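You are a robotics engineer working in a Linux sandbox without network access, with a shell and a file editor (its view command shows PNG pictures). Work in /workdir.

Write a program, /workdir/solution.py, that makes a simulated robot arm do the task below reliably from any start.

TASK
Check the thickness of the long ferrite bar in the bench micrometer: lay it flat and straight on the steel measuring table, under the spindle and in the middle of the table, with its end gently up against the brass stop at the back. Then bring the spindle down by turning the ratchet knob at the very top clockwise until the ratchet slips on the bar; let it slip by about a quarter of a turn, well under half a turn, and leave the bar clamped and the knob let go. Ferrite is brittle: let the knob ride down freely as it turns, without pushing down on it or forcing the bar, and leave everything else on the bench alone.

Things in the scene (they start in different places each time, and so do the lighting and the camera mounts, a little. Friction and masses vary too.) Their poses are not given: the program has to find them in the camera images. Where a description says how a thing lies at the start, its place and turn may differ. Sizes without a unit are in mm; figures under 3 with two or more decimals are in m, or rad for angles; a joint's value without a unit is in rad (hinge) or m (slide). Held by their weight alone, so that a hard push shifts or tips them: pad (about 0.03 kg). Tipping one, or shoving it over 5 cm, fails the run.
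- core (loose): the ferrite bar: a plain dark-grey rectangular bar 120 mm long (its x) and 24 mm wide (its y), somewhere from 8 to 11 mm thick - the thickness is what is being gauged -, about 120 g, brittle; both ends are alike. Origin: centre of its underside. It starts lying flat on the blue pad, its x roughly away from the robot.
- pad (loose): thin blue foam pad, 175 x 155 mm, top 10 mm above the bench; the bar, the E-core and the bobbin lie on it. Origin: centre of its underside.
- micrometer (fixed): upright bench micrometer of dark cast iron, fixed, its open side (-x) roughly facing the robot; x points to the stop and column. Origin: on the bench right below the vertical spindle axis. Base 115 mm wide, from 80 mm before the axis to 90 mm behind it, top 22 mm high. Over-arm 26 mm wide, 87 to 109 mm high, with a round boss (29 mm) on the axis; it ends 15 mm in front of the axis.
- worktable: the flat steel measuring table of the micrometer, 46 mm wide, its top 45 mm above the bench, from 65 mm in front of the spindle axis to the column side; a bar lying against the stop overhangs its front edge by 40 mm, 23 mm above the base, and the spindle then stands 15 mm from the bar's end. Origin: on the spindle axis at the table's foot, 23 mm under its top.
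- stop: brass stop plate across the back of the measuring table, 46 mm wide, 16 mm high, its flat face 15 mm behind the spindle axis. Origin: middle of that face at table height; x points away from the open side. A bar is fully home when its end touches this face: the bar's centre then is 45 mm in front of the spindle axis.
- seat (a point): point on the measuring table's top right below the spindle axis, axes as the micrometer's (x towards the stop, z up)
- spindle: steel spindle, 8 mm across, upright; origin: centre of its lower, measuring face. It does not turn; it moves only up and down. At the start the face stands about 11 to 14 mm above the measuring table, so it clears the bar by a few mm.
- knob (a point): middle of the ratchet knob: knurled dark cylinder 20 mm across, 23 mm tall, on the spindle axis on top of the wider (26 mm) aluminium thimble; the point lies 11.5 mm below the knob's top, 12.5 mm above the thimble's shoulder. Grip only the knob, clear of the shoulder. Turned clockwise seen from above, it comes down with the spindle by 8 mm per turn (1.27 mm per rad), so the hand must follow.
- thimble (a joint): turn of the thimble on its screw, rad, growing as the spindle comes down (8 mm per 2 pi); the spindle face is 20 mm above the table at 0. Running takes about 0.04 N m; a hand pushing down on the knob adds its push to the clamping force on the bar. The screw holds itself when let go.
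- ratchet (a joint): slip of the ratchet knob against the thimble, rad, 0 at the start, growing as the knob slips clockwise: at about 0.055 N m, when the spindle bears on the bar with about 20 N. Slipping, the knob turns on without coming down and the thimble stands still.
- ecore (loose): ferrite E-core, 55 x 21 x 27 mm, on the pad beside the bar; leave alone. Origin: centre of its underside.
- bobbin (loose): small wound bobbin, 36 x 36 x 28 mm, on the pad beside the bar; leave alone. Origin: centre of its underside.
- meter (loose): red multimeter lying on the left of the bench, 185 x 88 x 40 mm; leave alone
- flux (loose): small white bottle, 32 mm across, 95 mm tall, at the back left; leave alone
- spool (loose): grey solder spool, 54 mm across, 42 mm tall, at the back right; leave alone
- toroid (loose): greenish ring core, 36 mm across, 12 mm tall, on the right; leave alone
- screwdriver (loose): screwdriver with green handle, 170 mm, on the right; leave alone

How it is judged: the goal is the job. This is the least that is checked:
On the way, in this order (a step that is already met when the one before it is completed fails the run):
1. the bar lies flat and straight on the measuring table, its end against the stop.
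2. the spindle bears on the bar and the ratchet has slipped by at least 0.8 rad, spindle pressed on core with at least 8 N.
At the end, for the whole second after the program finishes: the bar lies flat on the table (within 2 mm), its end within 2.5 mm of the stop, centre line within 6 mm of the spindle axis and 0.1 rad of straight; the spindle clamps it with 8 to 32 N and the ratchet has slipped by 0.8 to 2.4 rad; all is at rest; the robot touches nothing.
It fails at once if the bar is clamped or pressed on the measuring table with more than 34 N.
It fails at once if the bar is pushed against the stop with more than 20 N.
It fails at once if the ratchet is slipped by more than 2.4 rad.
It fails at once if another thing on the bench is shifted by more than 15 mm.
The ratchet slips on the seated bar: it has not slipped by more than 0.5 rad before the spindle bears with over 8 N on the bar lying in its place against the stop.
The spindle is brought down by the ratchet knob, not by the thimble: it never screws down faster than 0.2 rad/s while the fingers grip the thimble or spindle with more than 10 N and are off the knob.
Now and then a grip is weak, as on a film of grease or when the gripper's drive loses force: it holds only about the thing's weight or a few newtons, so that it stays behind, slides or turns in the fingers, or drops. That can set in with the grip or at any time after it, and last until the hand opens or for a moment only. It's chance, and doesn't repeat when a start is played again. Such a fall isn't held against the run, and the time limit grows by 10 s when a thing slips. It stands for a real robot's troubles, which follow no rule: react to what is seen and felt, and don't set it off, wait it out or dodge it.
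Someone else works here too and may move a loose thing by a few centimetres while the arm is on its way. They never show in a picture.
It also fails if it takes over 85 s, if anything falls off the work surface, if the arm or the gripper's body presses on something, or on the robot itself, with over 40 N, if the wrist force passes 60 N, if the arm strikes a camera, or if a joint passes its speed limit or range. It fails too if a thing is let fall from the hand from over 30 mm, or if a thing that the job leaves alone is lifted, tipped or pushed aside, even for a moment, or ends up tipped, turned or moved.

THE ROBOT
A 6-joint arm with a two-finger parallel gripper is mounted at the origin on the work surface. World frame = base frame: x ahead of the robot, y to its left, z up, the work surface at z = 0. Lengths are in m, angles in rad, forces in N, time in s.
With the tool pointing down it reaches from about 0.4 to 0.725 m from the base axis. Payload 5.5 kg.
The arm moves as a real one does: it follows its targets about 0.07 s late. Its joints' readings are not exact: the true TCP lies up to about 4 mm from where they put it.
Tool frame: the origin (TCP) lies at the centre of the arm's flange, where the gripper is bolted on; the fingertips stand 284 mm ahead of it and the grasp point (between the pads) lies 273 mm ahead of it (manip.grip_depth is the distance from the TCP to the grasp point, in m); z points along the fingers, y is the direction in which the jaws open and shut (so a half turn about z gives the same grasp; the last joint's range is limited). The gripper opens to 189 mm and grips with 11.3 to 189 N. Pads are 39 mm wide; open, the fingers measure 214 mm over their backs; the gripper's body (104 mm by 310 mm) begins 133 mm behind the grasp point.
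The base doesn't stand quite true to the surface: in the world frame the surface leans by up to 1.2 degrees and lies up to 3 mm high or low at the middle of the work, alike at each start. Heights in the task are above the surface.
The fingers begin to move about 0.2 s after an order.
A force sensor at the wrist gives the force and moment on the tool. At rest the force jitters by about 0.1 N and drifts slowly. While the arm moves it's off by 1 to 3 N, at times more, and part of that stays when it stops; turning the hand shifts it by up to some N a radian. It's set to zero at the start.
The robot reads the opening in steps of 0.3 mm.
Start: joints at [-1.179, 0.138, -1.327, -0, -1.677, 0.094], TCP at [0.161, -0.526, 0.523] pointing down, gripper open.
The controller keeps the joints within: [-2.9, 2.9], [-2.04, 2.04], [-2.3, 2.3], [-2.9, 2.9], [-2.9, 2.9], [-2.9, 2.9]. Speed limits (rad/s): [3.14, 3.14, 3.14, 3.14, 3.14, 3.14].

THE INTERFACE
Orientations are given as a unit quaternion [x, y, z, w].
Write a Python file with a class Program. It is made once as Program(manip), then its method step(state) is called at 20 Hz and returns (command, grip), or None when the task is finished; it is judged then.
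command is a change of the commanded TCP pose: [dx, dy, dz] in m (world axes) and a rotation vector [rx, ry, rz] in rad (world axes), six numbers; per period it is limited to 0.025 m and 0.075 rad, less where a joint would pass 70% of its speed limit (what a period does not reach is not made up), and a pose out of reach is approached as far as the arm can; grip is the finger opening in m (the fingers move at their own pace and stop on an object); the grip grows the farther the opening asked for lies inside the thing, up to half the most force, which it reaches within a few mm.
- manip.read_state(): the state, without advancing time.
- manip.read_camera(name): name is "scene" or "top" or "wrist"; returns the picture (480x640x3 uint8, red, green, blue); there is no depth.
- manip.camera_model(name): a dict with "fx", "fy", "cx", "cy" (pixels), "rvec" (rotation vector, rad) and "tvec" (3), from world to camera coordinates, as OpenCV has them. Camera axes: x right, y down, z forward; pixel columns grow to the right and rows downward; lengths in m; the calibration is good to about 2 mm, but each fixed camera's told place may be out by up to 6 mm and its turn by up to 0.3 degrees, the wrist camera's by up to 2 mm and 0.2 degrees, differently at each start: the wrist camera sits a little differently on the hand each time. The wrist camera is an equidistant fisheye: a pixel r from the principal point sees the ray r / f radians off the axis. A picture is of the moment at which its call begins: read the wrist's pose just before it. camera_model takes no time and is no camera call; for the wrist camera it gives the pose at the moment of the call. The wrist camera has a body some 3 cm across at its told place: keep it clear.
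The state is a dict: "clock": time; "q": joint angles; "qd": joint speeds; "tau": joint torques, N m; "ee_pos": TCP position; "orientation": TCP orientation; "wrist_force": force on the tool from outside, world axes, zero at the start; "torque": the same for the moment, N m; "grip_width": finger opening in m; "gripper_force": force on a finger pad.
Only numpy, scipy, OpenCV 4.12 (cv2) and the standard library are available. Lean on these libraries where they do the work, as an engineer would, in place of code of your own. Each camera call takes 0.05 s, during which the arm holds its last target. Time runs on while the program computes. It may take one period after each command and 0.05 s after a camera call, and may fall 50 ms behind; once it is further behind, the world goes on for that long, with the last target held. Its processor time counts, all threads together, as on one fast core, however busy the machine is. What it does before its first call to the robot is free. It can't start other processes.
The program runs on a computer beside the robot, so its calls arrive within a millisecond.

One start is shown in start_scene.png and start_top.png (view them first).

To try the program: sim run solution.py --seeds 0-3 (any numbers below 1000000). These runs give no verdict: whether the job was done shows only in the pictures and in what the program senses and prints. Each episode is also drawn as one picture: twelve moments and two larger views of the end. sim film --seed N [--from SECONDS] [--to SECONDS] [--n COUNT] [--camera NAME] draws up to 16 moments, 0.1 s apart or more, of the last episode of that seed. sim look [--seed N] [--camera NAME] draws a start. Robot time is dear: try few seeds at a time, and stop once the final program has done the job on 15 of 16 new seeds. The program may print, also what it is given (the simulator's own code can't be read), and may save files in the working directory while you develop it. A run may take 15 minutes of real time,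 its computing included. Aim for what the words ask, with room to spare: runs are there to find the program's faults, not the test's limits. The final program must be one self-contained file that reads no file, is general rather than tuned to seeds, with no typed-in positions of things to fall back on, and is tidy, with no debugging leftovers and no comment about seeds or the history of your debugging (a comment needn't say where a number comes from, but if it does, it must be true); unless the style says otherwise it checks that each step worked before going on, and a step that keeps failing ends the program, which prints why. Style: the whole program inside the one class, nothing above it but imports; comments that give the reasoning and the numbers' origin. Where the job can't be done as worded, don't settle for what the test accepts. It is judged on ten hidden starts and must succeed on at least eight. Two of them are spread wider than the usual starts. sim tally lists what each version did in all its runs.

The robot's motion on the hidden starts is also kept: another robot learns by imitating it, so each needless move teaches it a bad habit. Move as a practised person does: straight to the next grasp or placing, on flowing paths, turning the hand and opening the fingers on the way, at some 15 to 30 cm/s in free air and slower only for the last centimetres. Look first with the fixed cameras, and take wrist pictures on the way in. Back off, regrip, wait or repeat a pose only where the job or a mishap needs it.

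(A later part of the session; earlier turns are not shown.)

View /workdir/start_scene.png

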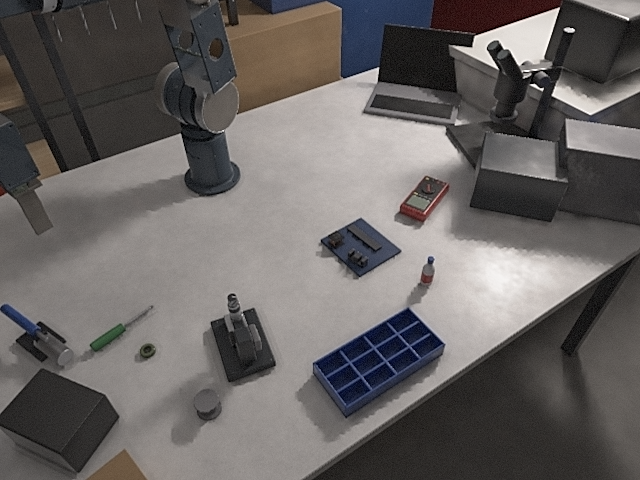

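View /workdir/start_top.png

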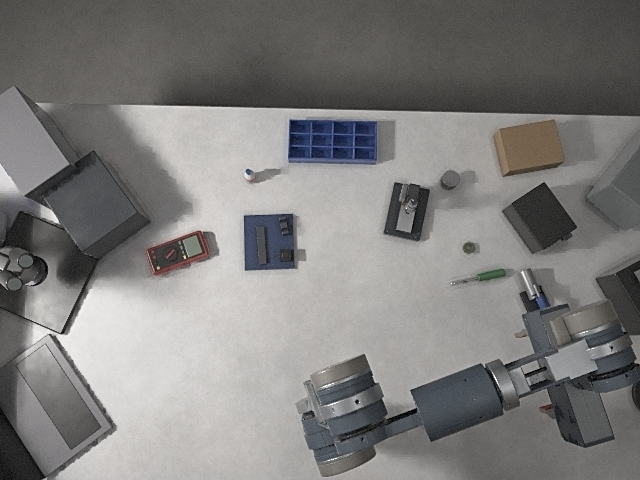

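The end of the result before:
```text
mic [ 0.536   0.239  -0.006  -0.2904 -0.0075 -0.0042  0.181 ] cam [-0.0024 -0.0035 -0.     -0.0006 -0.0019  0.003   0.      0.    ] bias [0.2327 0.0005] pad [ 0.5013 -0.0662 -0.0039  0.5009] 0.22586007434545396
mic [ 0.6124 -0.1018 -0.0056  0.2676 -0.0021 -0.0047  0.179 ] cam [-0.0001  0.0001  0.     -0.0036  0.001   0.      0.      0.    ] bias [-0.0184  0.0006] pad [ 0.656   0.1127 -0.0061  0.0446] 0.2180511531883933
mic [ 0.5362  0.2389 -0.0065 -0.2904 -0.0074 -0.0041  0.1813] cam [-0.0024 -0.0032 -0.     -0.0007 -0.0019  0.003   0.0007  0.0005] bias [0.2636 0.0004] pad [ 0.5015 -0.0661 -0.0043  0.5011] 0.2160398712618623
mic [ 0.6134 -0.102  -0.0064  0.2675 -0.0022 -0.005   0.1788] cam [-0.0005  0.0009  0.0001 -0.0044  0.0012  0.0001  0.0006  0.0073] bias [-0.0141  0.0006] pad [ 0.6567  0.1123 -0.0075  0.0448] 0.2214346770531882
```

```bash
cd /workdir; cat > a6.py <<'E'
import pickle,sys,glob,numpy as np,cv2
from scipy.spatial.transform import Rotation as R
np.set_printoptions(precision=4,suppress=True,linewidth=200)
o,log=pickle.load(open(f'd/w-90.pkl','rb'))
for s in log[76:135]:
    r=R.from_quat(s['orientation']).as_matrix()
    print(round(s['clock'],2),s['ee_pos']*1000,r[:,2]*1000,s['q'],s['wrist_force'].round(2),s['torque'].round(3))
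I=[]
for f in sorted(glob.glob('d/s*.pkl')):
    im=pickle.load(open(f,'rb'))['wrist'][0][...,::-1]
    I.append(np.hstack([cv2.resize(im[235:335,100:200],None,fx=7,fy=7,interpolation=2),cv2.resize(im[235:335,410:510],None,fx=7,fy=7,interpolation=2)]))
cv2.imwrite('v.png',np.vstack(I))
E
python3 a6.py
```

View /workdir/v.png

```text
3.9 [613.4042 121.7336 503.8922] [   0.7355    0.3289 -999.9997] [ 0.2781  0.3465 -1.1191  0.0001 -1.6751  0.2519] [ 0.61  3.4  -0.06] [ 0.075 -0.069  0.052]
3.95 [615.214  123.9464 503.9823] [   0.7833    0.3452 -999.9996] [ 0.2807  0.3531 -1.1107  0.0001 -1.677   0.2501] [ 0.67  3.03 -0.97] [ 0.079 -0.063  0.052]
4.0 [616.5633 125.5827 504.0448] [   0.8014    0.3537 -999.9996] [ 0.2826  0.358  -1.1043  0.0001 -1.6783  0.2488] [ 1.04  3.52 -0.23] [ 0.073 -0.062  0.046]
4.05 [617.4511 126.6191 504.1031] [   0.8179    0.3561 -999.9996] [ 0.2838  0.3613 -1.1001  0.0001 -1.6793  0.2479] [ 1.11  3.72 -0.1 ] [ 0.093 -0.071  0.065]
4.1 [617.902  127.0845 504.1685] [   0.8201    0.3559 -999.9996] [ 0.2843  0.3629 -1.0979  0.0001 -1.6799  0.2475] [ 0.81  3.22 -0.33] [ 0.051 -0.039  0.055]
4.15 [618.0612 127.1776 504.2538] [   0.8151    0.346  -999.9996] [ 0.2844  0.3635 -1.097   0.0001 -1.6802  0.2474] [ 0.98  2.63 -0.13] [-0.003 -0.015  0.041]
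4.2 [618.1033 127.1914 504.3392] [   0.8298    0.3548 -999.9996] [ 0.2844  0.3636 -1.0967  0.0001 -1.6804  0.2474] [ 0.69  2.55 -0.09] [-0.026  0.007  0.047]
4.25 [618.1203 127.1935 504.3959] [   0.8577    0.3611 -999.9996] [ 0.2844  0.3637 -1.0965  0.0001 -1.6805  0.2473] [ 0.68  2.52 -0.21] [-0.014  0.001  0.048]
4.3 [618.1318 127.1985 504.4255] [   0.8648    0.3647 -999.9996] [ 0.2844  0.3637 -1.0964  0.0001 -1.6806  0.2473] [ 0.48  2.72 -0.09] [-0.013 -0.003  0.047]
4.35 [618.1451 127.2022 504.4359] [   0.8579    0.3637 -999.9996] [ 0.2844  0.3638 -1.0963  0.0001 -1.6806  0.2473] [0.45 2.87 0.07] [-0.024  0.011  0.051]
4.45 [618.1601 127.206  504.4337] [   0.8313    0.354  -999.9996] [ 0.2844  0.3638 -1.0962  0.0001 -1.6806  0.2473] [ 0.62  2.64 -0.07] [-0.011 -0.007  0.041]
4.5 [618.3157 127.2436 503.9156] [   1.6172    0.5399 -999.9985] [ 0.2844  0.3637 -1.0975  0.0001 -1.6787  0.2473] [-1.79  2.21 10.64] [-0.114  0.327  0.042]
4.55 [619.0728 127.4688 497.9543] [   2.5883    0.8488 -999.9963] [ 0.2844  0.3636 -1.1096  0.0001 -1.6657  0.2473] [2.31 2.87 6.06] [ 0.011 -0.045  0.052]
4.6 [619.6204 127.6322 487.5984] [   2.5834    0.8505 -999.9963] [ 0.2844  0.3626 -1.1316  0.0001 -1.6446  0.2473] [2.11 2.28 4.23] [ 0.001 -0.046  0.038]
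4.65 [619.9178 127.7202 474.5891] [   2.1461    0.729  -999.9974] [ 0.2844  0.3614 -1.1593  0.0001 -1.6186  0.2473] [2.13 1.81 2.6 ] [-0.003 -0.014  0.042]
4.7 [620.0889 127.7706 460.0871] [   1.6473    0.593  -999.9985] [ 0.2844  0.3607 -1.1893  0.0001 -1.5899  0.2473] [ 1.79  1.46 -0.24] [-0.01  -0.     0.045]
4.75 [620.1165 127.7768 445.3878] [   1.3249    0.5019 -999.999 ] [ 0.2844  0.3607 -1.2187  0.0001 -1.5608  0.2473] [ 1.35  2.97 -1.09] [-0.023  0.026  0.041]
4.8 [619.9496 127.7308 432.1725] [   1.8707    0.6664 -999.998 ] [ 0.2844  0.3607 -1.2451  0.0001 -1.5338  0.2473] [ 0.65  2.7  -2.31] [-0.021  0.023  0.04 ]
4.85 [619.7079 127.6603 421.4391] [   3.0454    1.0139 -999.9948] [ 0.2844  0.3607 -1.2666  0.0001 -1.511   0.2473] [ 1.24  2.99 -3.64] [-0.035  0.034  0.044]
4.9 [619.547  127.613  413.6916] [   3.8399    1.246  -999.9919] [ 0.2844  0.3612 -1.2816  0.0001 -1.4948  0.2473] [ 0.81  2.89 -3.9 ] [-0.029 -0.013  0.037]
4.95 [619.3407 127.5541 409.2459] [   3.7931    1.2313 -999.992 ] [ 0.2844  0.3616 -1.29    0.0001 -1.486   0.2473] [ 0.46  2.23 -3.92] [-0.045 -0.002  0.019]
5.0 [619.1278 127.49   407.579 ] [   3.4138    1.1124 -999.9936] [ 0.2844  0.3615 -1.2934  0.0001 -1.483   0.2473] [ 0.42  2.32 -0.77] [-0.027  0.025  0.038]
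5.05 [618.9869 127.4496 406.885 ] [   2.9993    0.9889 -999.995 ] [ 0.2844  0.3615 -1.2948  0.0001 -1.4821  0.2473] [ 0.47  2.56 -0.15] [-0.025  0.016  0.05 ]
5.1 [618.8742 127.4149 406.3997] [   2.626     0.8777 -999.9962] [ 0.2844  0.3615 -1.2958  0.0001 -1.4815  0.2473] [ 0.76  2.96 -0.27] [-0.015  0.007  0.056]
5.15 [618.7598 127.3819 405.9655] [   2.2199    0.7581 -999.9972] [ 0.2844  0.3615 -1.2967  0.0001 -1.481   0.2473] [0.83 2.62 0.39] [-0.017  0.006  0.055]
5.2 [618.6488 127.3508 405.5785] [   1.8096    0.638  -999.9982] [ 0.2844  0.3615 -1.2974  0.0001 -1.4807  0.2473] [0.73 2.8  0.01] [-0.016  0.005  0.042]
5.3 [618.4689 127.2969 404.8196] [   1.2386    0.469  -999.9991] [ 0.2844  0.3615 -1.299   0.0001 -1.4798  0.2473] [0.74 2.51 1.34] [-0.022  0.01   0.04 ]
5.35 [618.3983 127.2748 403.3925] [   1.546     0.5522 -999.9987] [ 0.2844  0.3615 -1.3019  0.0001 -1.4766  0.2473] [0.62 2.22 2.63] [-0.01  -0.     0.053]
5.4 [618.3355 127.2565 400.0336] [   2.4828    0.8279 -999.9966] [ 0.2844  0.3617 -1.3084  0.0001 -1.4689  0.2473] [0.49 2.2  3.04] [-0.005 -0.01   0.042]
5.45 [618.3432 127.2616 394.141 ] [   2.9928    0.9737 -999.995 ] [ 0.2844  0.3632 -1.3184  0.0001 -1.4569  0.2473] [1.13 2.61 2.35] [-0.013 -0.015  0.038]
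5.5 [618.3304 127.2565 386.2429] [   2.7819    0.9195 -999.9957] [ 0.2844  0.3658 -1.331   0.0001 -1.4419  0.2473] [0.71 2.08 1.37] [-0.012 -0.004  0.032]
5.55 [618.2849 127.2438 377.3787] [   2.2561    0.7716 -999.9972] [ 0.2844  0.3693 -1.3445  0.0001 -1.4254  0.2473] [1.57 2.38 0.99] [-0.008  0.021  0.047]
5.6 [618.2334 127.2292 368.4074] [   1.7859    0.6326 -999.9982] [ 0.2844  0.3731 -1.3578  0.0001 -1.4088  0.2473] [ 0.68  3.39 -1.09] [-0.015  0.016  0.058]
5.65 [618.1817 127.2125 359.9927] [   1.379     0.5148 -999.9989] [ 0.2844  0.377  -1.3699  0.0001 -1.3932  0.2473] [ 1.41  2.74 -2.17] [-0.029  0.002  0.04 ]
5.7 [618.1288 127.196  352.7997] [   0.9567    0.3952 -999.9995] [ 0.2844  0.3807 -1.3798  0.0001 -1.3801  0.2473] [ 0.42  2.43 -2.88] [-0.017 -0.009  0.034]
5.75 [618.0661 127.1784 347.561 ] [   0.4614    0.2564 -999.9999] [ 0.2844  0.3835 -1.3869  0.0001 -1.3707  0.2473] [ 0.87  3.75 -3.54] [-0.016  0.011  0.05 ]
5.8 [618.0196 127.1666 344.8736] [    0.0828     0.1447 -1000.    ] [ 0.2844  0.3851 -1.3904  0.0001 -1.366   0.2473] [ 0.76  2.6  -2.67] [-0.021  0.029  0.037]
5.85 [618.0366 127.168  344.2522] [    0.1507     0.1517 -1000.    ] [ 0.2844  0.3854 -1.3912  0.0001 -1.3648  0.2473] [ 0.6   2.63 -0.86] [-0.029  0.021  0.046]
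5.9 [618.0763 127.1827 344.2557] [   0.3641    0.2152 -999.9999] [ 0.2844  0.3854 -1.3912  0.0001 -1.3646  0.2473] [ 0.7   2.66 -0.42] [-0.016  0.018  0.041]
5.95 [618.0769 127.1806 344.2559] [   0.3664    0.2173 -999.9999] [ 0.2844  0.3854 -1.3912  0.0001 -1.3646  0.2473] [ 0.4   2.64 -0.46] [-0.009  0.022  0.047]
6.0 [618.0773 127.1818 344.2595] [   0.3745    0.2161 -999.9999] [ 0.2844  0.3854 -1.3912  0.0001 -1.3646  0.2473] [ 0.26  2.36 -0.11] [-0.02   0.027  0.048]
6.05 [618.078  127.1837 344.2629] [   0.3815    0.2187 -999.9999] [ 0.2844  0.3854 -1.3912  0.0001 -1.3646  0.2473] [ 0.67  2.78 -0.13] [-0.02   0.012  0.042]
6.15 [618.0791 127.1827 344.2644] [   0.388     0.221  -999.9999] [ 0.2844  0.3854 -1.3912  0.0001 -1.3646  0.2473] [0.61 2.58 0.03] [-0.019  0.01   0.049]
6.2 [618.0064 127.1609 344.2702] [   -0.0047     0.1034 -1000.    ] [ 0.2844  0.3854 -1.3911  0.0001 -1.365   0.2473] [3.93 3.9  0.33] [ 0.105 -0.447  0.049]
6.25 [617.2131 126.9312 345.63  ] [  -5.2885   -1.4138 -999.985 ] [ 0.2844  0.3853 -1.3885  0.0001 -1.3732  0.2473] [ 0.4   3.19 -6.52] [-0.026  0.028  0.051]
6.3 [616.7556 126.7975 352.0846] [  -9.2251   -2.5711 -999.9541] [ 0.2844  0.3827 -1.3787  0.0001 -1.3897  0.2473] [-0.07  2.15 -5.48] [-0.059  0.138  0.058]
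6.35 [616.8956 126.8375 362.5813] [  -9.6465   -2.698  -999.9498] [ 0.2844  0.3781 -1.3632  0.0001 -1.4103  0.2473] [-0.05  2.5  -3.71] [-0.008 -0.005  0.04 ]
6.4 [617.1758 126.9215 375.509 ] [  -9.1435   -2.5542 -999.9549] [ 0.2844  0.3731 -1.3435  0.0001 -1.4346  0.2473] [ 1.06  3.97 -1.52] [ 0.002 -0.05   0.044]
6.45 [617.4286 126.9953 390.0386] [  -8.7057   -2.4314 -999.9591] [ 0.2844  0.3683 -1.3202  0.0001 -1.4622  0.2473] [ 1.55  2.47 -2.21] [-0.001 -0.037  0.048]
6.5 [617.6515 127.0583 405.5663] [  -8.3533   -2.3319 -999.9624] [ 0.2844  0.3643 -1.294   0.0001 -1.492   0.2473] [ 1.13  1.89 -1.49] [-0.009 -0.044  0.047]
6.55 [617.8564 127.1184 421.5255] [  -8.0214   -2.2357 -999.9653] [ 0.2844  0.3615 -1.2655  0.0001 -1.5229  0.2473] [0.45 3.9  0.93] [-0.003 -0.034  0.051]
6.6 [618.0419 127.1726 437.3526] [  -7.6852   -2.1384 -999.9682] [ 0.2844  0.36   -1.2356  0.0001 -1.5539  0.2473] [ 0.55  2.87 -0.15] [-0.002 -0.03   0.054]
6.65 [618.1823 127.2122 452.4975] [  -7.3262   -2.0316 -999.9711] [ 0.2844  0.3598 -1.2055  0.0001 -1.5838  0.2473] [1.03 1.76 0.31] [-0.003 -0.07   0.047]
6.7 [618.12   127.1936 466.9019] [  -6.1933   -1.7027 -999.9794] [ 0.2844  0.3598 -1.1767  0.0001 -1.6115  0.2473] [-0.71  0.41  2.03] [-0.016 -0.035  0.05 ]
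6.75 [617.8972 127.1277 480.0101] [  -4.212    -1.1275 -999.9905] [ 0.2844  0.3598 -1.1504  0.0001 -1.6357  0.2473] [1.44 2.61 2.99] [-0.001 -0.032  0.049]
6.8 [617.6591 127.0584 490.716 ] [  -2.2058   -0.5477 -999.9974] [ 0.2844  0.3601 -1.1285  0.0001 -1.6552  0.2473] [-0.07  3.19  2.69] [-0.017 -0.005  0.045]
6.85 [617.5414 127.0238 497.8708] [  -1.0886   -0.2217 -999.9994] [ 0.2844  0.361  -1.113   0.0001 -1.6687  0.2473] [0.59 3.07 3.57] [-0.014  0.01   0.053]
6.9 [617.5453 127.0248 501.5442] [  -0.5507   -0.066  -999.9998] [ 0.2844  0.3618 -1.1046  0.0001 -1.6757  0.2473] [0.61 2.55 2.92] [-0.02   0.01   0.048]
6.95 [617.6505 127.0583 502.7038] [  -0.3957   -0.01   -999.9999] [ 0.2844  0.3624 -1.1015  0.0001 -1.6781  0.2473] [0.64 2.86 1.01] [-0.002 -0.006  0.056]
```

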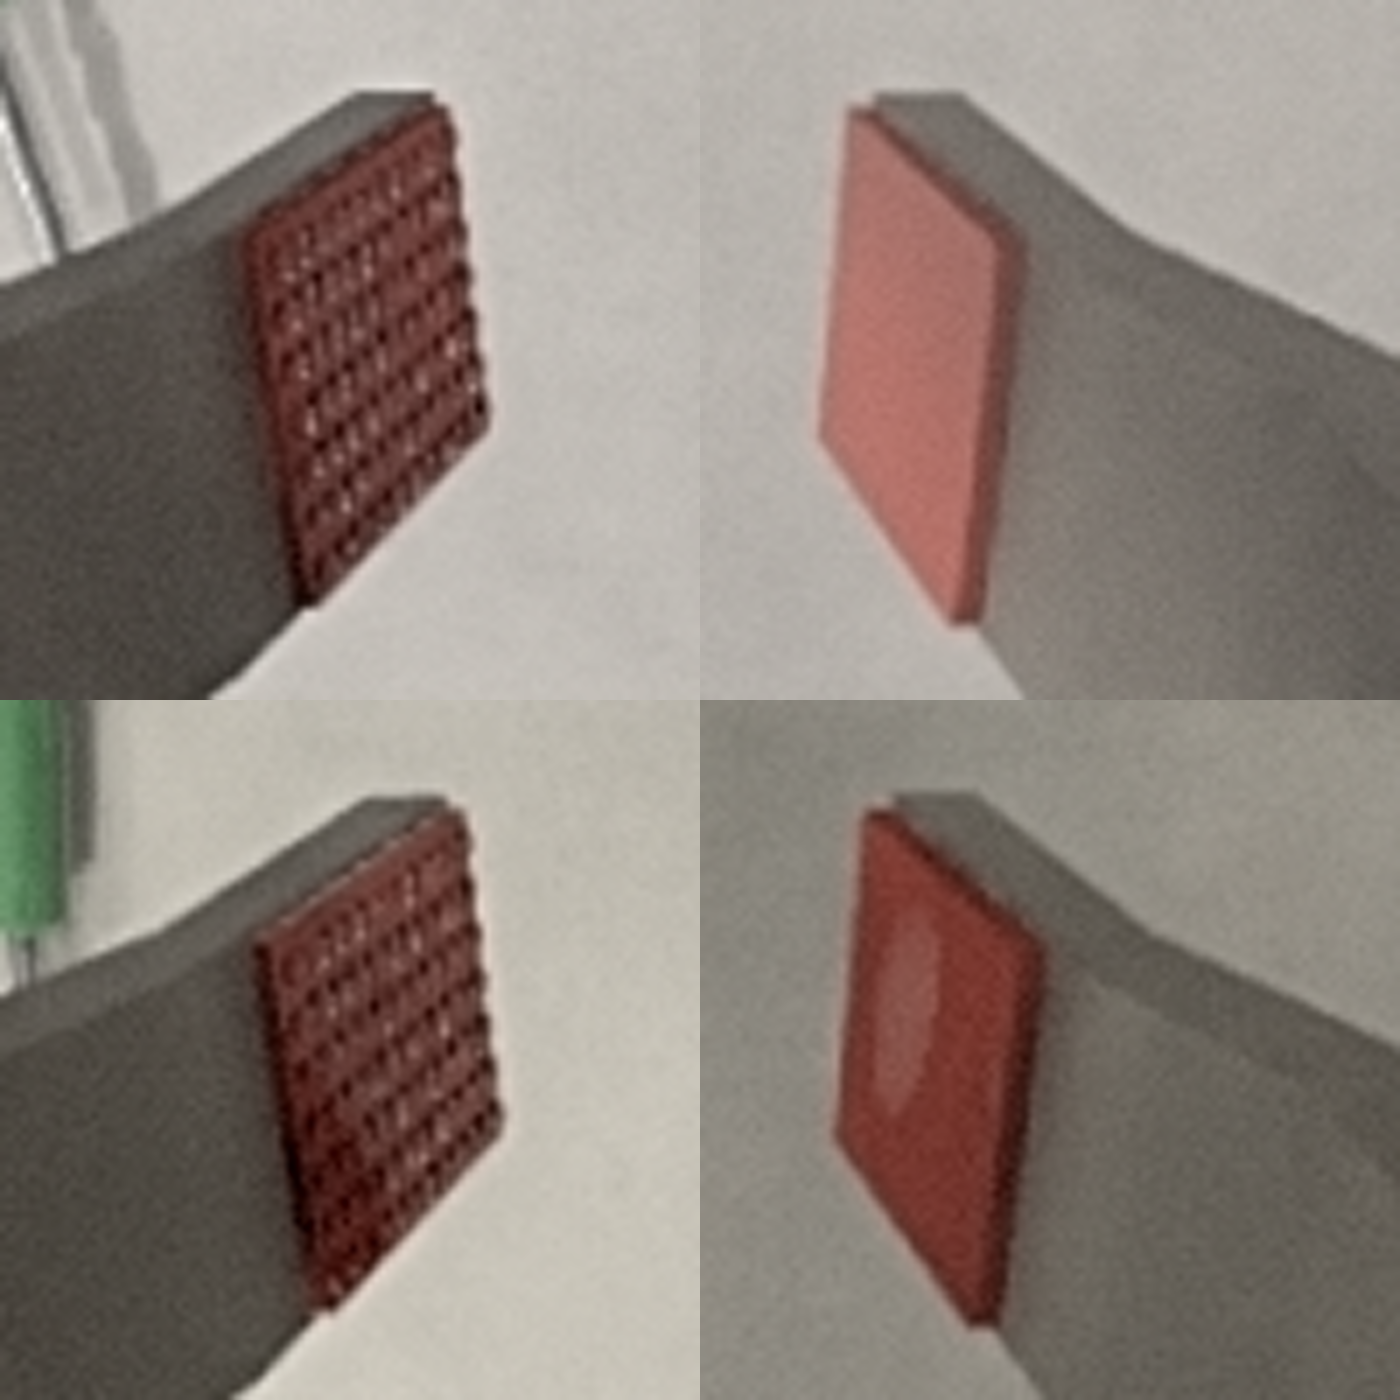

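```bash
cd /workdir; cat > a7.py <<'E'
import pickle,sys,glob,numpy as np,cv2
from scipy.spatial.transform import Rotation as R
from scipy.optimize import least_squares
from scipy.ndimage import map_coordinates, gaussian_filter1d
np.set_printoptions(precision=2,suppress=True,linewidth=200)
D=[]
for f in sorted(glob.glob('d/s*.pkl')):
    o=pickle.load(open(f,'rb')); D.append((o['wrist'][0],o['wrist'][1],o['st']))
for f in sorted(glob.glob('d/r*.pkl')):
    o=pickle.load(open(f,'rb')); w=[p for p in o['pics'] if p[0]=='wrist'][0]; D.append(w[1:4])
def proj(c,st,P):
    P=R.from_quat(st['orientation']).apply(P/1000)+st['ee_pos']
    q=P@R.from_rotvec(c['rvec']).as_matrix().T+c['tvec']
    r=np.hypot(q[:,0],q[:,1]); k=np.arctan2(r,q[:,2])/r
    return np.c_[c['fx']*k*q[:,0]+c['cx'],c['fy']*k*q[:,1]+c['cy']]
def model(g,w):
    a,t,z0,z1,dy=g; P=[];T=[];O=[];u=np.linspace(.15,.85,8)
    for s in(-1,1):
        y=s*(w/2+dy); yb=y+s*t
        for A,B,o in (([-a,y,z1],[a,y,z1],[0,0,1]),([-a,yb,z0],[a,yb,z0],[0,0,-1]),([a,yb,z0],[a,yb,z1],[1,0,0]),([-a,y,z0],[-a,y,z1],[-1,0,0])):
            A,B=np.array(A),np.array(B); P+=list(A+u[:,None]*(B-A)); T+=[(B-A)/np.linalg.norm(B-A)]*8; O+=[o]*8
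    return np.array(P),np.array(T),np.array(O)
for im,c,st in D:
    x=np.array([17,3,255,283,0,0,0.]); w=st['grip_width']*1000
    f=im.astype('f4'); g=cv2.GaussianBlur((f[...,0]-f[...,1])/(f[...,0]+f[...,1]+10),(0,0),.7)
    for reach in (8,4,3):
        P,T,O=model([*x[:4],0],w); P=P+[x[4],x[5],0]
        uv=proj(c,st,P); tt=proj(c,st,P+T)-uv; tt/=np.linalg.norm(tt,axis=1)[:,None]
        n=np.c_[tt[:,1],-tt[:,0]]; n*=np.sign(((proj(c,st,P+O)-uv)*n).sum(1))[:,None]
        ss=np.arange(-reach,reach+.01,.25)
        pr=sum(map_coordinates(g,np.moveaxis((uv[:,None]+ss[None,:,None]*n[:,None]+tt[:,None]*j)[...,::-1],-1,0),order=1) for j in(-2,-1,0,1,2))/5
        gr=-gaussian_filter1d(pr,3,axis=1,order=1,mode='nearest'); m=uv+ss[gr.argmax(1)][:,None]*n
        res=lambda x: np.r_[((proj(c,st,model([*x[:4],0],w)[0]+[x[4],x[5],0])-m)*n).sum(1),(x[1]-3)*5]
        x=least_squares(res,x,loss='cauchy',f_scale=.5).x
    print(x,res(x)[:64].reshape(8,8).mean(1))
E
python3 a7.py
```

```text
[ 17.45   3.01 250.06 282.03   0.06  -2.35   0.  ] [ 0.01  1.72  0.01  0.44 -0.01 -0.13 -0.01 -0.12]
[ 17.24   3.   248.11 281.49  -0.14  -0.64   0.  ] [-0.06 -0.67  1.59  0.18  0.07  0.14 -0.2  -0.12]
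```

```bash
cd /workdir; cat > solution.py <<'E'
from collections import deque
from types import SimpleNamespace

import cv2
import numpy as np
from scipy.ndimage import gaussian_filter1d
from scipy.optimize import least_squares
from scipy.spatial.transform import Rotation


class Program:
    DT = 0.05
    TIP = 0.284
    LEAN = Rotation.from_rotvec([-0.0045, -0.0045, 0.0])
    BENCH_Z = -0.007
    BAR_LENGTH, BAR_WIDTH, BAR_THICK = 0.120, 0.024, 0.0095
    PAD_TOP = 0.010
    TABLE_TOP = 0.045
    STOP_X = 0.015
    KNOB_TOP = 0.180
    PITCH = 0.008 / (2 * np.pi)
    FAST, NEAR, FEEL = 0.28, 0.10, 0.008
    TURN = 1.4
    JAWS_BAR = 0.038
    BITE = 0.007

    class Failed(Exception):
        pass

    def __init__(self, manip):
        self.manip = manip
        self.blend = np.hanning(11)[1:-1] / np.hanning(11).sum()
        self.mount = np.zeros(3)
        self.route = []
        self.trim = np.zeros(3)
        self.sent = None
        self.forces = deque(maxlen=6)
        self.job = self.work()

    def step(self, state):
        self.sense(state)
        try:
            next(self.job)
        except StopIteration:
            return None
        except self.Failed as why:
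            print(f"Stopped: {why}")
            return None
        return self.advance(), self.jaws

    def note(self, *a):
        pass

    # ---------------------------------------------------------------- motion
    def tool_pose(self, state):
        return (self.LEAN.inv().apply(state["ee_pos"]),
                self.LEAN.inv() * Rotation.from_quat(state["orientation"]))

    def sense(self, state):
        self.state = state
        flange, turn = self.tool_pose(state)
        ahead = turn.apply([1, 0, 0])
        near = state["q"][0] - state["q"][5]
        yaw = near + self.wrap(np.arctan2(ahead[1], ahead[0]) - near)
        self.hand = np.r_[flange + turn.apply([0, 0, self.TIP]), yaw]
        self.force = self.LEAN.inv().apply(state["wrist_force"])
        self.forces.append(self.force)
        if self.sent is None:
            self.sent = state["ee_pos"].copy(), Rotation.from_quat(state["orientation"])
            self.jaws = state["grip_width"]
            self.hold(self.hand)

    def hold(self, pose):
        self.route = []
        self.trim = np.zeros(3)
        self.aim = np.array(pose, float)
        self.trail = deque([self.aim.copy()] * len(self.blend), maxlen=len(self.blend))

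    def advance(self):
        lead, left = self.trail[-1].copy(), self.DT
        while self.route and left > 0:
            goal, speed = self.route[0]
            need = max(np.linalg.norm(goal[:3] - lead[:3]) / speed, abs(goal[3] - lead[3]) / self.TURN)
            if need > left:
                lead += (goal - lead) * left / need
            else:
                lead = np.array(self.route.pop(0)[0])
            left -= need
        self.trail.append(lead)
        self.aim = self.blend @ np.array(self.trail) + np.r_[self.trim, 0]
        flange = self.LEAN.apply(self.aim[:3] + [0, 0, self.TIP])
        turn = self.LEAN * Rotation.from_euler("xz", [np.pi, self.aim[3]])
        command = np.r_[flange - self.sent[0], (turn * self.sent[1].inv()).as_rotvec()]
        self.sent = flange, turn
        return command

    def curve(self, points, speed):
        nodes = np.array([self.trail[-1], *points])[None].repeat(16, 0)
        share = np.linspace(0, 1, 17)[1:, None, None]
        while nodes.shape[1] > 1:
            nodes = nodes[:, :-1] * (1 - share) + nodes[:, 1:] * share
        return [(node, speed) for node in nodes[:, 0]]

    def moving(self):
        return bool(self.route) or np.ptp(self.trail, axis=0).max() > 1e-6

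    def until(self, done):
        while not done():
            yield

    def pause(self, seconds):
        for _ in range(round(seconds / self.DT)):
            yield

    @staticmethod
    def wrap(angle, period=2 * np.pi):
        return (angle + period / 2) % period - period / 2

    @staticmethod
    def spin(yaw):
        c, s = np.cos(yaw), np.sin(yaw)
        return np.array([[c, -s, 0], [s, c, 0], [0, 0, 1]])

    def at(self, pose, x=0.0, y=0.0, z=0.0, yaw=0.0):
        return np.r_[pose[:3] + self.spin(pose[3]) @ [x, y, z], pose[3] + yaw]

    def seen_from(self, frame, pose):
        return np.r_[self.spin(frame[3]).T @ (pose[:3] - frame[:3]), pose[3] - frame[3]]

    # ---------------------------------------------------------------- vision
    def look(self, name):
        state = self.manip.read_state()
        model = self.manip.camera_model(name)
        image = self.manip.read_camera(name)
        return self.make_view(name, image, model, state)

    def make_view(self, name, image, model, state):
        turn = Rotation.from_rotvec(model["rvec"]) * self.LEAN
        flange, tool = self.tool_pose(state)
        eye = -turn.inv().apply(model["tvec"])
        if name == "wrist":
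            eye += tool.apply(self.mount)
        return SimpleNamespace(
            image=image.astype(np.float32), turn=turn.as_matrix(), eye=eye, wrist=name == "wrist",
            lens=np.array([[model["fx"], 0, model["cx"]], [0, model["fy"], model["cy"]], [0, 0, 1]]),
            flange=flange, tool=tool.as_matrix(), jaws=state["grip_width"])

    @staticmethod
    def pixels(view, points):
        rays = (points - view.eye) @ view.turn.T
        flat = rays[:, None, :2] / rays[:, None, 2:]
        return cv2.fisheye.distortPoints(flat, view.lens, np.zeros(4))[:, 0]

    def unhidden(self, view, points):
        eye = (view.eye - view.flange) @ view.tool
        rays = (points - view.eye) @ view.tool
        x, y, _ = (eye + rays * (self.TIP - eye[2]) / rays[:, 2:]).T
        return (x > 0.022) | ((x > -0.040) & (abs(y) < view.jaws / 2 - 0.002))

    @staticmethod
    def plan_view(view, centre, size, step):
        corner = centre - [step * (size - 1) / 2, step * (size - 1) / 2, 0]
        to_ray = view.turn @ np.c_[[step, 0, 0], [0, step, 0], corner - view.eye]
        lens = cv2.fisheye if view.wrist else cv2
        maps = lens.initUndistortRectifyMap(view.lens, np.zeros(4), np.linalg.inv(to_ray), np.eye(3),
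                                            (size, size), cv2.CV_32FC1)
        return cv2.remap(view.image, *maps, cv2.INTER_LINEAR, borderMode=cv2.BORDER_REPLICATE)

    def find_block(self, view, centre, span, step, length, width, yaws, allowed=None):
        size = int(span / step) | 1
        plan = cv2.GaussianBlur(self.plan_view(view, centre, size, step), (0, 0), 0.7) + 12
        grey = plan.mean(2)
        tint = (plan[..., 2] - plan[..., 0]) / grey
        shades = cv2.merge([np.log(grey), 1.5 * tint])
        gx, gy = (cv2.Sobel(shades, cv2.CV_32F, *d, scale=1 / 8) for d in ((1, 0), (0, 1)))
        xx, yy, xy = ((a * b).sum(2) for a, b in ((gx, gx), (gy, gy), (gx, gy)))
        energy = xx + yy + 0.04 ** 2
        bench = np.percentile(grey[::4, ::4], 85)
        wrong = np.maximum(np.clip((abs(tint) - 0.15) / 0.15, 0, 1), np.clip((grey / bench - 0.65) / 0.2, 0, 1))
        field = cv2.merge([(xx - yy) / energy, 2 * xy / energy, wrong.astype(np.float32)])
        a, b, mid = round(length / 2 / step), round(width / 2 / step), size // 2
        best = (-np.inf, None)
        for count, yaw in enumerate(yaws):
            warp = cv2.getRotationMatrix2D((mid, mid), np.degrees(yaw), 1)
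            cos, sin, wrong = cv2.split(cv2.warpAffine(field, warp, (size, size), borderValue=(0, 0, 1)))
            across = cv2.addWeighted(cos, np.cos(2 * yaw), sin, np.sin(2 * yaw), 0)
            sides, ends = -cv2.blur(across, (2 * a - 1, 1)), cv2.blur(across, (1, 2 * b - 1))
            sides, ends = sides[:, a:-a], ends[b:-b]
            rim = sides[:-2 * b], sides[2 * b:], ends[:, :-2 * a], ends[:, 2 * a:]
            score = (sum(rim) / 4 + np.minimum(np.minimum(*rim[:2]), np.minimum(*rim[2:]))) / 2
            score -= cv2.blur(wrong, (2 * a - 3, 2 * b - 3))[b:-b, a:-a]
            _, top, _, (u, v) = cv2.minMaxLoc(score)
            pose = self.at(np.r_[centre, yaw], (u + a - mid) * step, (v + b - mid) * step)
            if top > best[0] and (allowed is None or allowed(pose)):
                best = top, pose
        return best

    @staticmethod
    def edge(start, end, outward, count):
        start, end = np.array(start, float), np.array(end, float)
        along = (end - start) / np.linalg.norm(end - start)
        return np.array([[p, along, outward] for p in np.linspace(start, end, count)])

    def find_edges(self, view, shade, marks, reach, least):
        spot = self.pixels(view, marks[:, 0])
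        along = self.pixels(view, marks[:, 0] + 1e-3 * marks[:, 1]) - spot
        along /= np.linalg.norm(along, axis=1, keepdims=True)
        normal = along[:, ::-1] * [1, -1]
        normal *= np.sign(((self.pixels(view, marks[:, 0] + 1e-3 * marks[:, 2]) - spot) * normal).sum(1))[:, None]
        steps = np.arange(-reach, reach + 0.1, 0.25)
        lines = spot[:, None] + steps[:, None] * normal[:, None]
        profile = np.mean([cv2.remap(shade, (lines + k * along[:, None]).astype(np.float32), None, cv2.INTER_LINEAR,
                                     borderMode=cv2.BORDER_REPLICATE) for k in range(-2, 3)], axis=0)
        slope = 4 * gaussian_filter1d(profile, 3, axis=1, order=1, mode="nearest")
        peak = slope.argmax(1)
        inside = ((spot > 4) & (spot < np.array(shade.shape[::-1]) - 5)).all(1)
        good = inside & (slope.max(1) > least) & (peak > 0) & (peak < len(steps) - 1)
        return spot + steps[peak, None] * normal, normal, good

    def place(self, pose, marks):
        placed = marks @ self.spin(pose[3]).T
        placed[:, 0] += pose[:3]
        return placed

    def fit(self, view, pose, spread, rounds):
        guess = pose = np.array(pose, float)
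        for reach, parts in rounds:
            found, total = [], 0
            for shade, marks, least in parts:
                placed = self.place(pose, marks)
                spot, normal, good = self.find_edges(view, shade, placed, reach, least)
                shown = self.unhidden(view, placed[:, 0]) | getattr(view, "own", False)
                total += shown.sum()
                found.append(np.c_[marks[:, 0], spot, normal][good & shown])
            points, spot, normal = np.split(np.vstack(found), [3, 5], axis=1)
            if len(points) < 8:
                return guess, 0.0

            def misses(p):
                return ((self.pixels(view, points @ self.spin(p[3]).T + p[:3]) - spot) * normal).sum(1)

            pose = least_squares(lambda p: np.r_[misses(p), 0.5 * (p - guess) / spread], pose, loss="cauchy",
                                 f_scale=max(0.5, reach / 6), x_scale=[1e-3, 1e-3, 3e-3, 1e-2], xtol=1e-5, ftol=1e-3,
                                 max_nfev=12).x
        return pose, (abs(misses(pose)) < 1).sum() / total

    def calibrate_mount(self, view):
        red, green = view.image[..., 0], view.image[..., 1]
        shade = (green - red) / (green + red + 10)
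        half, top, low, thick = 0.0173, 0.0350, 0.002, 0.003
        marks = []
        for side in (-1, 1):
            face, back = side * view.jaws / 2, side * (view.jaws / 2 + thick)
            marks += [self.edge([-0.012, face, low], [0.012, face, low], [0, 0, -1], 10),
                      self.edge([half, back, low + 0.005], [half, back, top - 0.005], [1, 0, 0], 6),
                      self.edge([-half, face, low + 0.005], [-half, face, top - 0.005], [-1, 0, 0], 6)]
        parts = [(shade, np.vstack(marks), 0.01)]
        view.own = True
        pose, share = self.fit(view, self.hand, [0.003, 0.003, 0.003, 0.0005], [(7, parts), (3, parts)])
        self.note("mount", view, pose, share, parts)
        if share > 0.5:
            self.mount = (self.hand[:3] - pose[:3]) @ view.tool

    def box_outline(self, eye, back, front, half, top, bottom, count):
        marks = []
        for side in (-1, 1):
            z = bottom if side * eye[1] > half else top
            marks.append(self.edge([back + 0.006, side * half, z], [front - 0.006, side * half, z], [0, side, 0], count[0]))
        for side, x in ((-1, back), (1, front)):
            z = bottom if side * (eye[0] - x) > 0 else top
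            marks.append(self.edge([x, -0.75 * half, z], [x, 0.75 * half, z], [side, 0, 0], count[1]))
        return np.vstack(marks)

    def fit_bar(self, view, pose, reach):
        inner = self.place(pose, self.edge([-0.03, 0, 0], [0.05, 0, 0], [0, 0, 1], 30))[:, 0]
        u, v = np.clip(self.pixels(view, inner).round().astype(int), 0, [639, 479]).T
        unlike = view.image - np.median(view.image[v, u], axis=0).astype(np.float32)
        mix = cv2.transform(unlike, np.array([[1, 1, 1], [-6, 0, 6]]) / 3)
        shade = cv2.magnitude(mix[..., 0], mix[..., 1])
        eye = self.seen_from(pose, np.r_[view.eye, 0])
        marks = self.box_outline(eye, -self.BAR_LENGTH / 2, self.BAR_LENGTH / 2, self.BAR_WIDTH / 2, 0,
                                 -self.BAR_THICK, (20, 8))
        parts = [(shade, marks, 2.0)]
        pose, share = self.fit(view, pose, [0.01, 0.01, 0.01, 0.1], [(reach, parts), (3, parts)])
        self.note("bar", view, pose, share, parts)
        return pose, share

    def fit_micrometer(self, view, pose, reach, knob=False):
        grey = cv2.cvtColor(view.image, cv2.COLOR_RGB2GRAY)
        eye = self.seen_from(pose, np.r_[view.eye, 0])
        base = self.box_outline(eye, -0.0795, 0.0895, 0.057, 0.021, 0.001, (20, 12))
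        base = base[abs(base[:, 0, 1]) > 0.02]
        z = self.TABLE_TOP
        table = np.vstack([self.edge([-0.062, s * 0.023, z], [-0.025, s * 0.023, z], [0, s, 0], 8) for s in (-1, 1)]
                          + [self.edge([-0.065, -0.02, z], [-0.065, 0.02, z], [-1, 0, 0], 8)])
        rough, fine = [(grey, base, 5.0)], [(grey, base, 5.0), (-grey, table, 2.0)]
        pose, share = self.fit(view, pose, [0.02, 0.02, 0.01, 0.1], [(reach, rough), (5, rough), (3, fine)])
        self.note("mic", view, pose, share, fine)
        return pose, share

    # ---------------------------------------------------------------- job
    def survey(self):
        view = self.look("top")

        def search(z, length, width, yaws):
            return self.find_block(view, np.array([0.55, 0, self.BENCH_Z + z]), 1.15, 0.003, length, width, yaws,
                                   lambda p: 0.4 < np.hypot(*p[:2]) < 0.78)
        score, self.mic = search(0.018, 0.172, 0.118, np.arange(-1.2, 1.21, 0.05))
        self.note("top mic", score, self.mic)
        self.mic = self.at(self.mic, x=-0.005, z=-0.018)
        score, self.bar = search(0.019, self.BAR_LENGTH, self.BAR_WIDTH, np.arange(-1.55, 1.56, 0.05))
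        self.note("top bar", score, self.bar)

    def track_bar(self, span, turn):
        view = self.look("wrist")
        yield
        score, pose = self.find_block(view, self.bar[:3], span, 0.0015, self.BAR_LENGTH, self.BAR_WIDTH,
                                      self.bar[3] + np.arange(-turn, turn + 0.01, 0.05))
        self.note("wrist bar", score, pose)
        yield
        self.bar, share = self.fit_bar(view, pose, 6)

    def touch(self, direction, level):
        yield from self.pause(0.1)
        free = np.mean(self.forces, axis=0)
        self.note("feel")
        while self.moving():
            if -(self.force - free) @ direction > level:
                self.note("touch", self.hand, self.aim)
                self.hold(self.aim - np.r_[direction, 0] * 0.0005)
                return True
            yield
        return False

    def work(self):
        self.calibrate_mount(self.look("wrist"))
        self.survey()
        yield
        self.jaws = self.JAWS_BAR
        high = self.at(self.bar, z=0.27)
        middle = (self.hand + high) / 2
        middle[:2] *= 1.25
        self.route = self.curve([middle, high, self.at(self.bar, z=0.07)], self.FAST) + [(self.at(self.bar, z=0.03), 0.15)]
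        yield from self.until(lambda: self.hand[2] < self.bar[2] + 0.16)
        yield from self.track_bar(0.26, 0.5)
        self.route = [(self.at(self.bar, z=0.06), 0.2), (self.at(self.bar, z=0.015), self.NEAR)]
        yield from self.until(lambda: self.hand[2] < self.bar[2] + 0.05)
        yield from self.track_bar(0.22, 0.2)
        self.route = [(self.at(self.bar, z=0.012), self.NEAR), (self.at(self.bar, z=-self.BITE), 0.05)]
        yield from self.until(lambda: not self.moving())
        self.note("close", self.hand, self.aim)
        self.jaws = self.BAR_WIDTH - 0.002
        yield from self.pause(0.6)
        self.note("closed", self.state["grip_width"], self.state["gripper_force"])
        self.fit_bar(self.look("wrist"), self.at(self.hand, z=self.BITE), 5)
        up = self.at(self.aim, z=0.05)
        front = self.at(self.mic, x=-0.105, z=0.072)
        swing = self.at(self.mic, x=-0.125, y=0.25 * self.seen_from(self.mic, up)[1], z=0.075)
        self.route = [(self.at(self.aim, z=0.035), 0.15)]
        yield from self.until(lambda: not self.route)
        self.route = self.curve([self.at(up, z=0.02), swing, front], self.FAST)
        yield from self.until(lambda: np.linalg.norm(self.hand[:2] - front[:2]) < 0.10)
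        view = self.look("wrist")
        yield
        self.mic, share = self.fit_micrometer(view, self.mic, 18)
        self.fit_bar(view, self.at(self.hand, z=self.BITE), 5)
        self.route = [(self.at(self.mic, x=-0.105, z=0.072), 0.2), (self.at(self.mic, x=-0.085, z=0.058), self.NEAR)]
        yield from self.until(lambda: self.seen_from(self.mic, self.hand)[2] < 0.064)
        view = self.look("wrist")
        self.mic, share = self.fit_micrometer(view, self.mic, 6)
        self.route = [(self.at(self.mic, x=-0.072, z=0.052), 0.05), (self.at(self.mic, x=-0.072, z=0.040), self.FEEL)]
        yield from self.until(lambda: self.seen_from(self.mic, self.hand)[2] < 0.052)
        yield from self.touch(np.array([0, 0, -1.0]), 2.5)
        self.note("table", self.seen_from(self.mic, self.hand))
        yield from self.pause(0.5)
        z = self.seen_from(self.mic, self.hand)[2] + 0.001
        self.route = [(self.at(self.mic, x=-0.072, z=z), 0.02), (self.at(self.mic, x=-0.050, z=z), 0.04), (self.at(self.mic, x=-0.039, z=z), self.FEEL)]
        yield from self.until(lambda: self.seen_from(self.mic, self.hand)[0] > -0.0505)
        yield from self.touch(self.spin(self.mic[3])[:, 0], 2.5)
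        self.note("stop", self.seen_from(self.mic, self.hand))
        yield from self.pause(0.5)
        self.look("wrist")
        self.jaws = 0.036
        yield from self.pause(0.5)
        self.note("open")
        over = self.at(self.mic, z=self.KNOB_TOP + 0.015)
        over[3] = self.state["q"][0] + 2.7
        rise = self.at(self.aim, x=-0.005, z=0.145)
        self.route = [(rise, 0.25), (over, 0.1)]
        yield from self.pause(0.4)
        self.mic, share = self.fit_micrometer(self.look("wrist"), self.mic, 6)
        yield from self.until(lambda: not self.moving())
        self.mic, share = self.fit_micrometer(self.look("wrist"), self.mic, 6)
        grasp = self.at(self.mic, z=self.KNOB_TOP - 0.014)
        grasp[3] = over[3]
        self.route = [(grasp, 0.05)]
        yield from self.until(lambda: not self.moving())
        yield from self.pause(0.3)
        self.look("wrist")
        free = np.mean(self.forces, axis=0)
        self.note("close knob")
        self.jaws = 0.019
        yield from self.pause(0.8)
        self.look("wrist")
        self.note("turn")
        self.TURN = 0.7
        self.route = [(self.at(grasp, z=-5.0 * self.PITCH, yaw=-5.0), 1)]
        k = 0
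        while self.moving():
            f = self.force - free
            self.trim += np.clip(np.r_[np.sign(f[:2]) * np.maximum(abs(f[:2]) - 6, 0), f[2]] * 3e-5, -3e-4, 3e-4)
            k += 1
            if k % 12 == 0:
                self.look("wrist")
            yield
        yield from self.pause(0.3)
        self.jaws = 0.036
        yield from self.pause(0.5)
        self.look("wrist")
        self.route = [(self.at(self.aim, z=0.04), 0.1)]
        yield from self.until(lambda: not self.moving())
        self.look("wrist")
E
cat > dbg_tail.py <<'E'


import pickle, os, time
_P = Program
class Program(_P):
    def __init__(s, m):
        s.D = dict(pics=[], log=[], notes=[]); s.t0=time.time()
        super().__init__(m)
    def make_view(s, name, image, model, state):
        s.D['pics'].append((name, image, model, state, s.mount.copy()))
        v = super().make_view(name, image, model, state); v.index = len(s.D['pics']) - 1
        return v
    def note(s, tag, *a):
        np.set_printoptions(precision=4, suppress=True, linewidth=200)
        a = [x.index if isinstance(x, SimpleNamespace) else [p[1] for p in x] if isinstance(x, list) else x for x in a]
        s.D['notes'].append((s.state['clock'], tag, a))
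        print(f"{s.state['clock']:.2f}", tag, *[round(x,4) if isinstance(x,float) else x for x in a if not isinstance(x, list)])
    def step(s, st):
        try: r = super().step(st)
        except Exception:
            import traceback; print(traceback.format_exc()); r = None
        s.D['log'].append(dict(st, hand=s.hand, aim=s.aim, trim=s.trim.copy(), jaws=s.jaws, force=s.force))
        if r is None:
            name = f"d/r{int(time.time())%100000:05d}_{os.getpid()}.pkl"; print(name)
            pickle.dump(s.D, open(name, 'wb'))
        return r
E
cat > go.sh <<'E'
#!/bin/bash
cat solution.py dbg_tail.py $2 > dbg.py; sim run dbg.py --seeds $1
E
chmod +x go.sh
cat > t0.py <<'E'
import pickle,glob,time,numpy as np
from solution import Program
np.set_printoptions(precision=4,suppress=True,linewidth=200)
for f in sorted(glob.glob('d/s*.pkl')):
    o=pickle.load(open(f,'rb')); p=Program(None); p.sense(o['st'])
    p.note=lambda t,*a: print(t,[x for x in a if isinstance(x,(float,np.ndarray,np.floating))])
    p.look=lambda n: p.make_view(n,*o[n],o['st'])
    t=time.time(); p.calibrate_mount(p.look('wrist')); print(p.mount,time.time()-t); t=time.time(); p.survey(); print(time.time()-t)
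for t_ in ('233','-90'):
    o,log=pickle.load(open(f'd/w{t_}.pkl','rb')); p=Program(None); p.sense(log[0])
    p.note=lambda t,*a: print(t,[x for x in a if isinstance(x,(float,np.ndarray,np.floating))])
    p.look=lambda n: p.make_view(*o[1]); p.survey()
    W=[x for x in o if x[0]=='wrist']
    for w in W[:3]:
        p.look=lambda n: p.make_view(*w); t=time.time(); list(p.track_bar(.26,.5)); print(time.time()-t)
    for w in W[3:]:
        t=time.time(); p.fit_micrometer(p.make_view(*w),p.mic,18); print(time.time()-t)
E
python3 t0.py
```

```text
mount [array([ 0.1647, -0.5261,  0.2353, -1.2731]), np.float64(0.9545454545454546)]
[-0.0001  0.0023 -0.0001] 0.03650331497192383
top mic [0.7871103286743164, array([ 0.6159, -0.0884,  0.011 ,  0.25  ])]
top bar [0.6348295211791992, array([ 0.6587,  0.1519,  0.012 , -0.1   ])]
0.4923093318939209
mount [array([ 0.1628, -0.5262,  0.2358, -1.2729]), np.float64(0.7727272727272727)]
[0.0003 0.0005 0.0005] 0.005896568298339844
top mic [0.7758585214614868, array([ 0.5532,  0.2439,  0.011 , -0.3   ])]
top bar [0.7455106973648071, array([ 0.5073, -0.0376,  0.012 ,  0.4   ])]
0.44968318939208984
top mic [0.7758585214614868, array([ 0.5532,  0.2439,  0.011 , -0.3   ])]
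top bar [0.7455106973648071, array([ 0.5073, -0.0376,  0.012 ,  0.4   ])]
wrist bar [0.8217884302139282, array([ 0.4976, -0.0417,  0.012 ,  0.4   ])]
bar [array([ 0.498 , -0.0412,  0.0139,  0.3942]), np.float64(1.0)]
0.03154945373535156
wrist bar [0.8540862202644348, array([ 0.498 , -0.0412,  0.0139,  0.3942])]
bar [array([ 0.4978, -0.0412,  0.0125,  0.3963]), np.float64(1.0)]
0.02407550811767578
wrist bar [0.8907649517059326, array([ 0.4978, -0.0412,  0.0125,  0.3963])]
bar [array([ 0.498 , -0.0411,  0.0121,  0.3973]), np.float64(0.9814814814814815)]
0.024237871170043945
mic [array([ 0.5401,  0.2407, -0.0095, -0.2937]), np.float64(0.9736842105263158)]
0.009949445724487305
mic [array([ 0.54  ,  0.2406, -0.0094, -0.2932]), np.float64(0.9210526315789473)]
0.012939691543579102
mic [array([ 0.5398,  0.2407, -0.0093, -0.2934]), np.float64(0.9078947368421053)]
0.010780811309814453
mic [array([ 0.5396,  0.2409, -0.0093, -0.2933]), np.float64(0.9605263157894737)]
0.01201629638671875
mic [array([ 0.5397,  0.241 , -0.0093, -0.2942]), np.float64(1.0)]
0.009260177612304688
mic [array([ 0.5389,  0.2418, -0.0096, -0.2969]), np.float64(0.927536231884058)]
0.009582281112670898
top mic [0.7871103286743164, array([ 0.6159, -0.0884,  0.011 ,  0.25  ])]
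top bar [0.6348295211791992, array([ 0.6587,  0.1519,  0.012 , -0.1   ])]
wrist bar [0.7518912553787231, array([ 0.6605,  0.1397,  0.012 , -0.1   ])]
bar [array([ 0.6603,  0.1397,  0.0135, -0.0895]), np.float64(1.0)]
0.02250838279724121
wrist bar [0.8038325309753418, array([ 0.6618,  0.1396,  0.0135, -0.0895])]
bar [array([ 0.6598,  0.14  ,  0.0108, -0.0903]), np.float64(0.9821428571428571)]
0.023179054260253906
wrist bar [0.8356459140777588, array([ 0.6613,  0.1399,  0.0108, -0.0903])]
bar [array([ 0.6599,  0.1402,  0.0102, -0.0882]), np.float64(0.9821428571428571)]
0.026871919631958008
mic [array([ 0.6108, -0.1027, -0.0097,  0.267 ]), np.float64(0.9736842105263158)]
0.009656429290771484
mic [array([ 0.6112, -0.1024, -0.0098,  0.268 ]), np.float64(0.868421052631579)]
0.009361505508422852
mic [array([ 0.6113, -0.1023, -0.0095,  0.2688]), np.float64(0.868421052631579)]
0.00946044921875
mic [array([ 0.6113, -0.1023, -0.0094,  0.2682]), np.float64(0.9605263157894737)]
0.009035825729370117
mic [array([ 0.6107, -0.1028, -0.0097,  0.2669]), np.float64(1.0)]
0.008532285690307617
mic [array([ 0.6109, -0.1028, -0.0081,  0.2666]), np.float64(0.9411764705882353)]
0.009289026260375977
```

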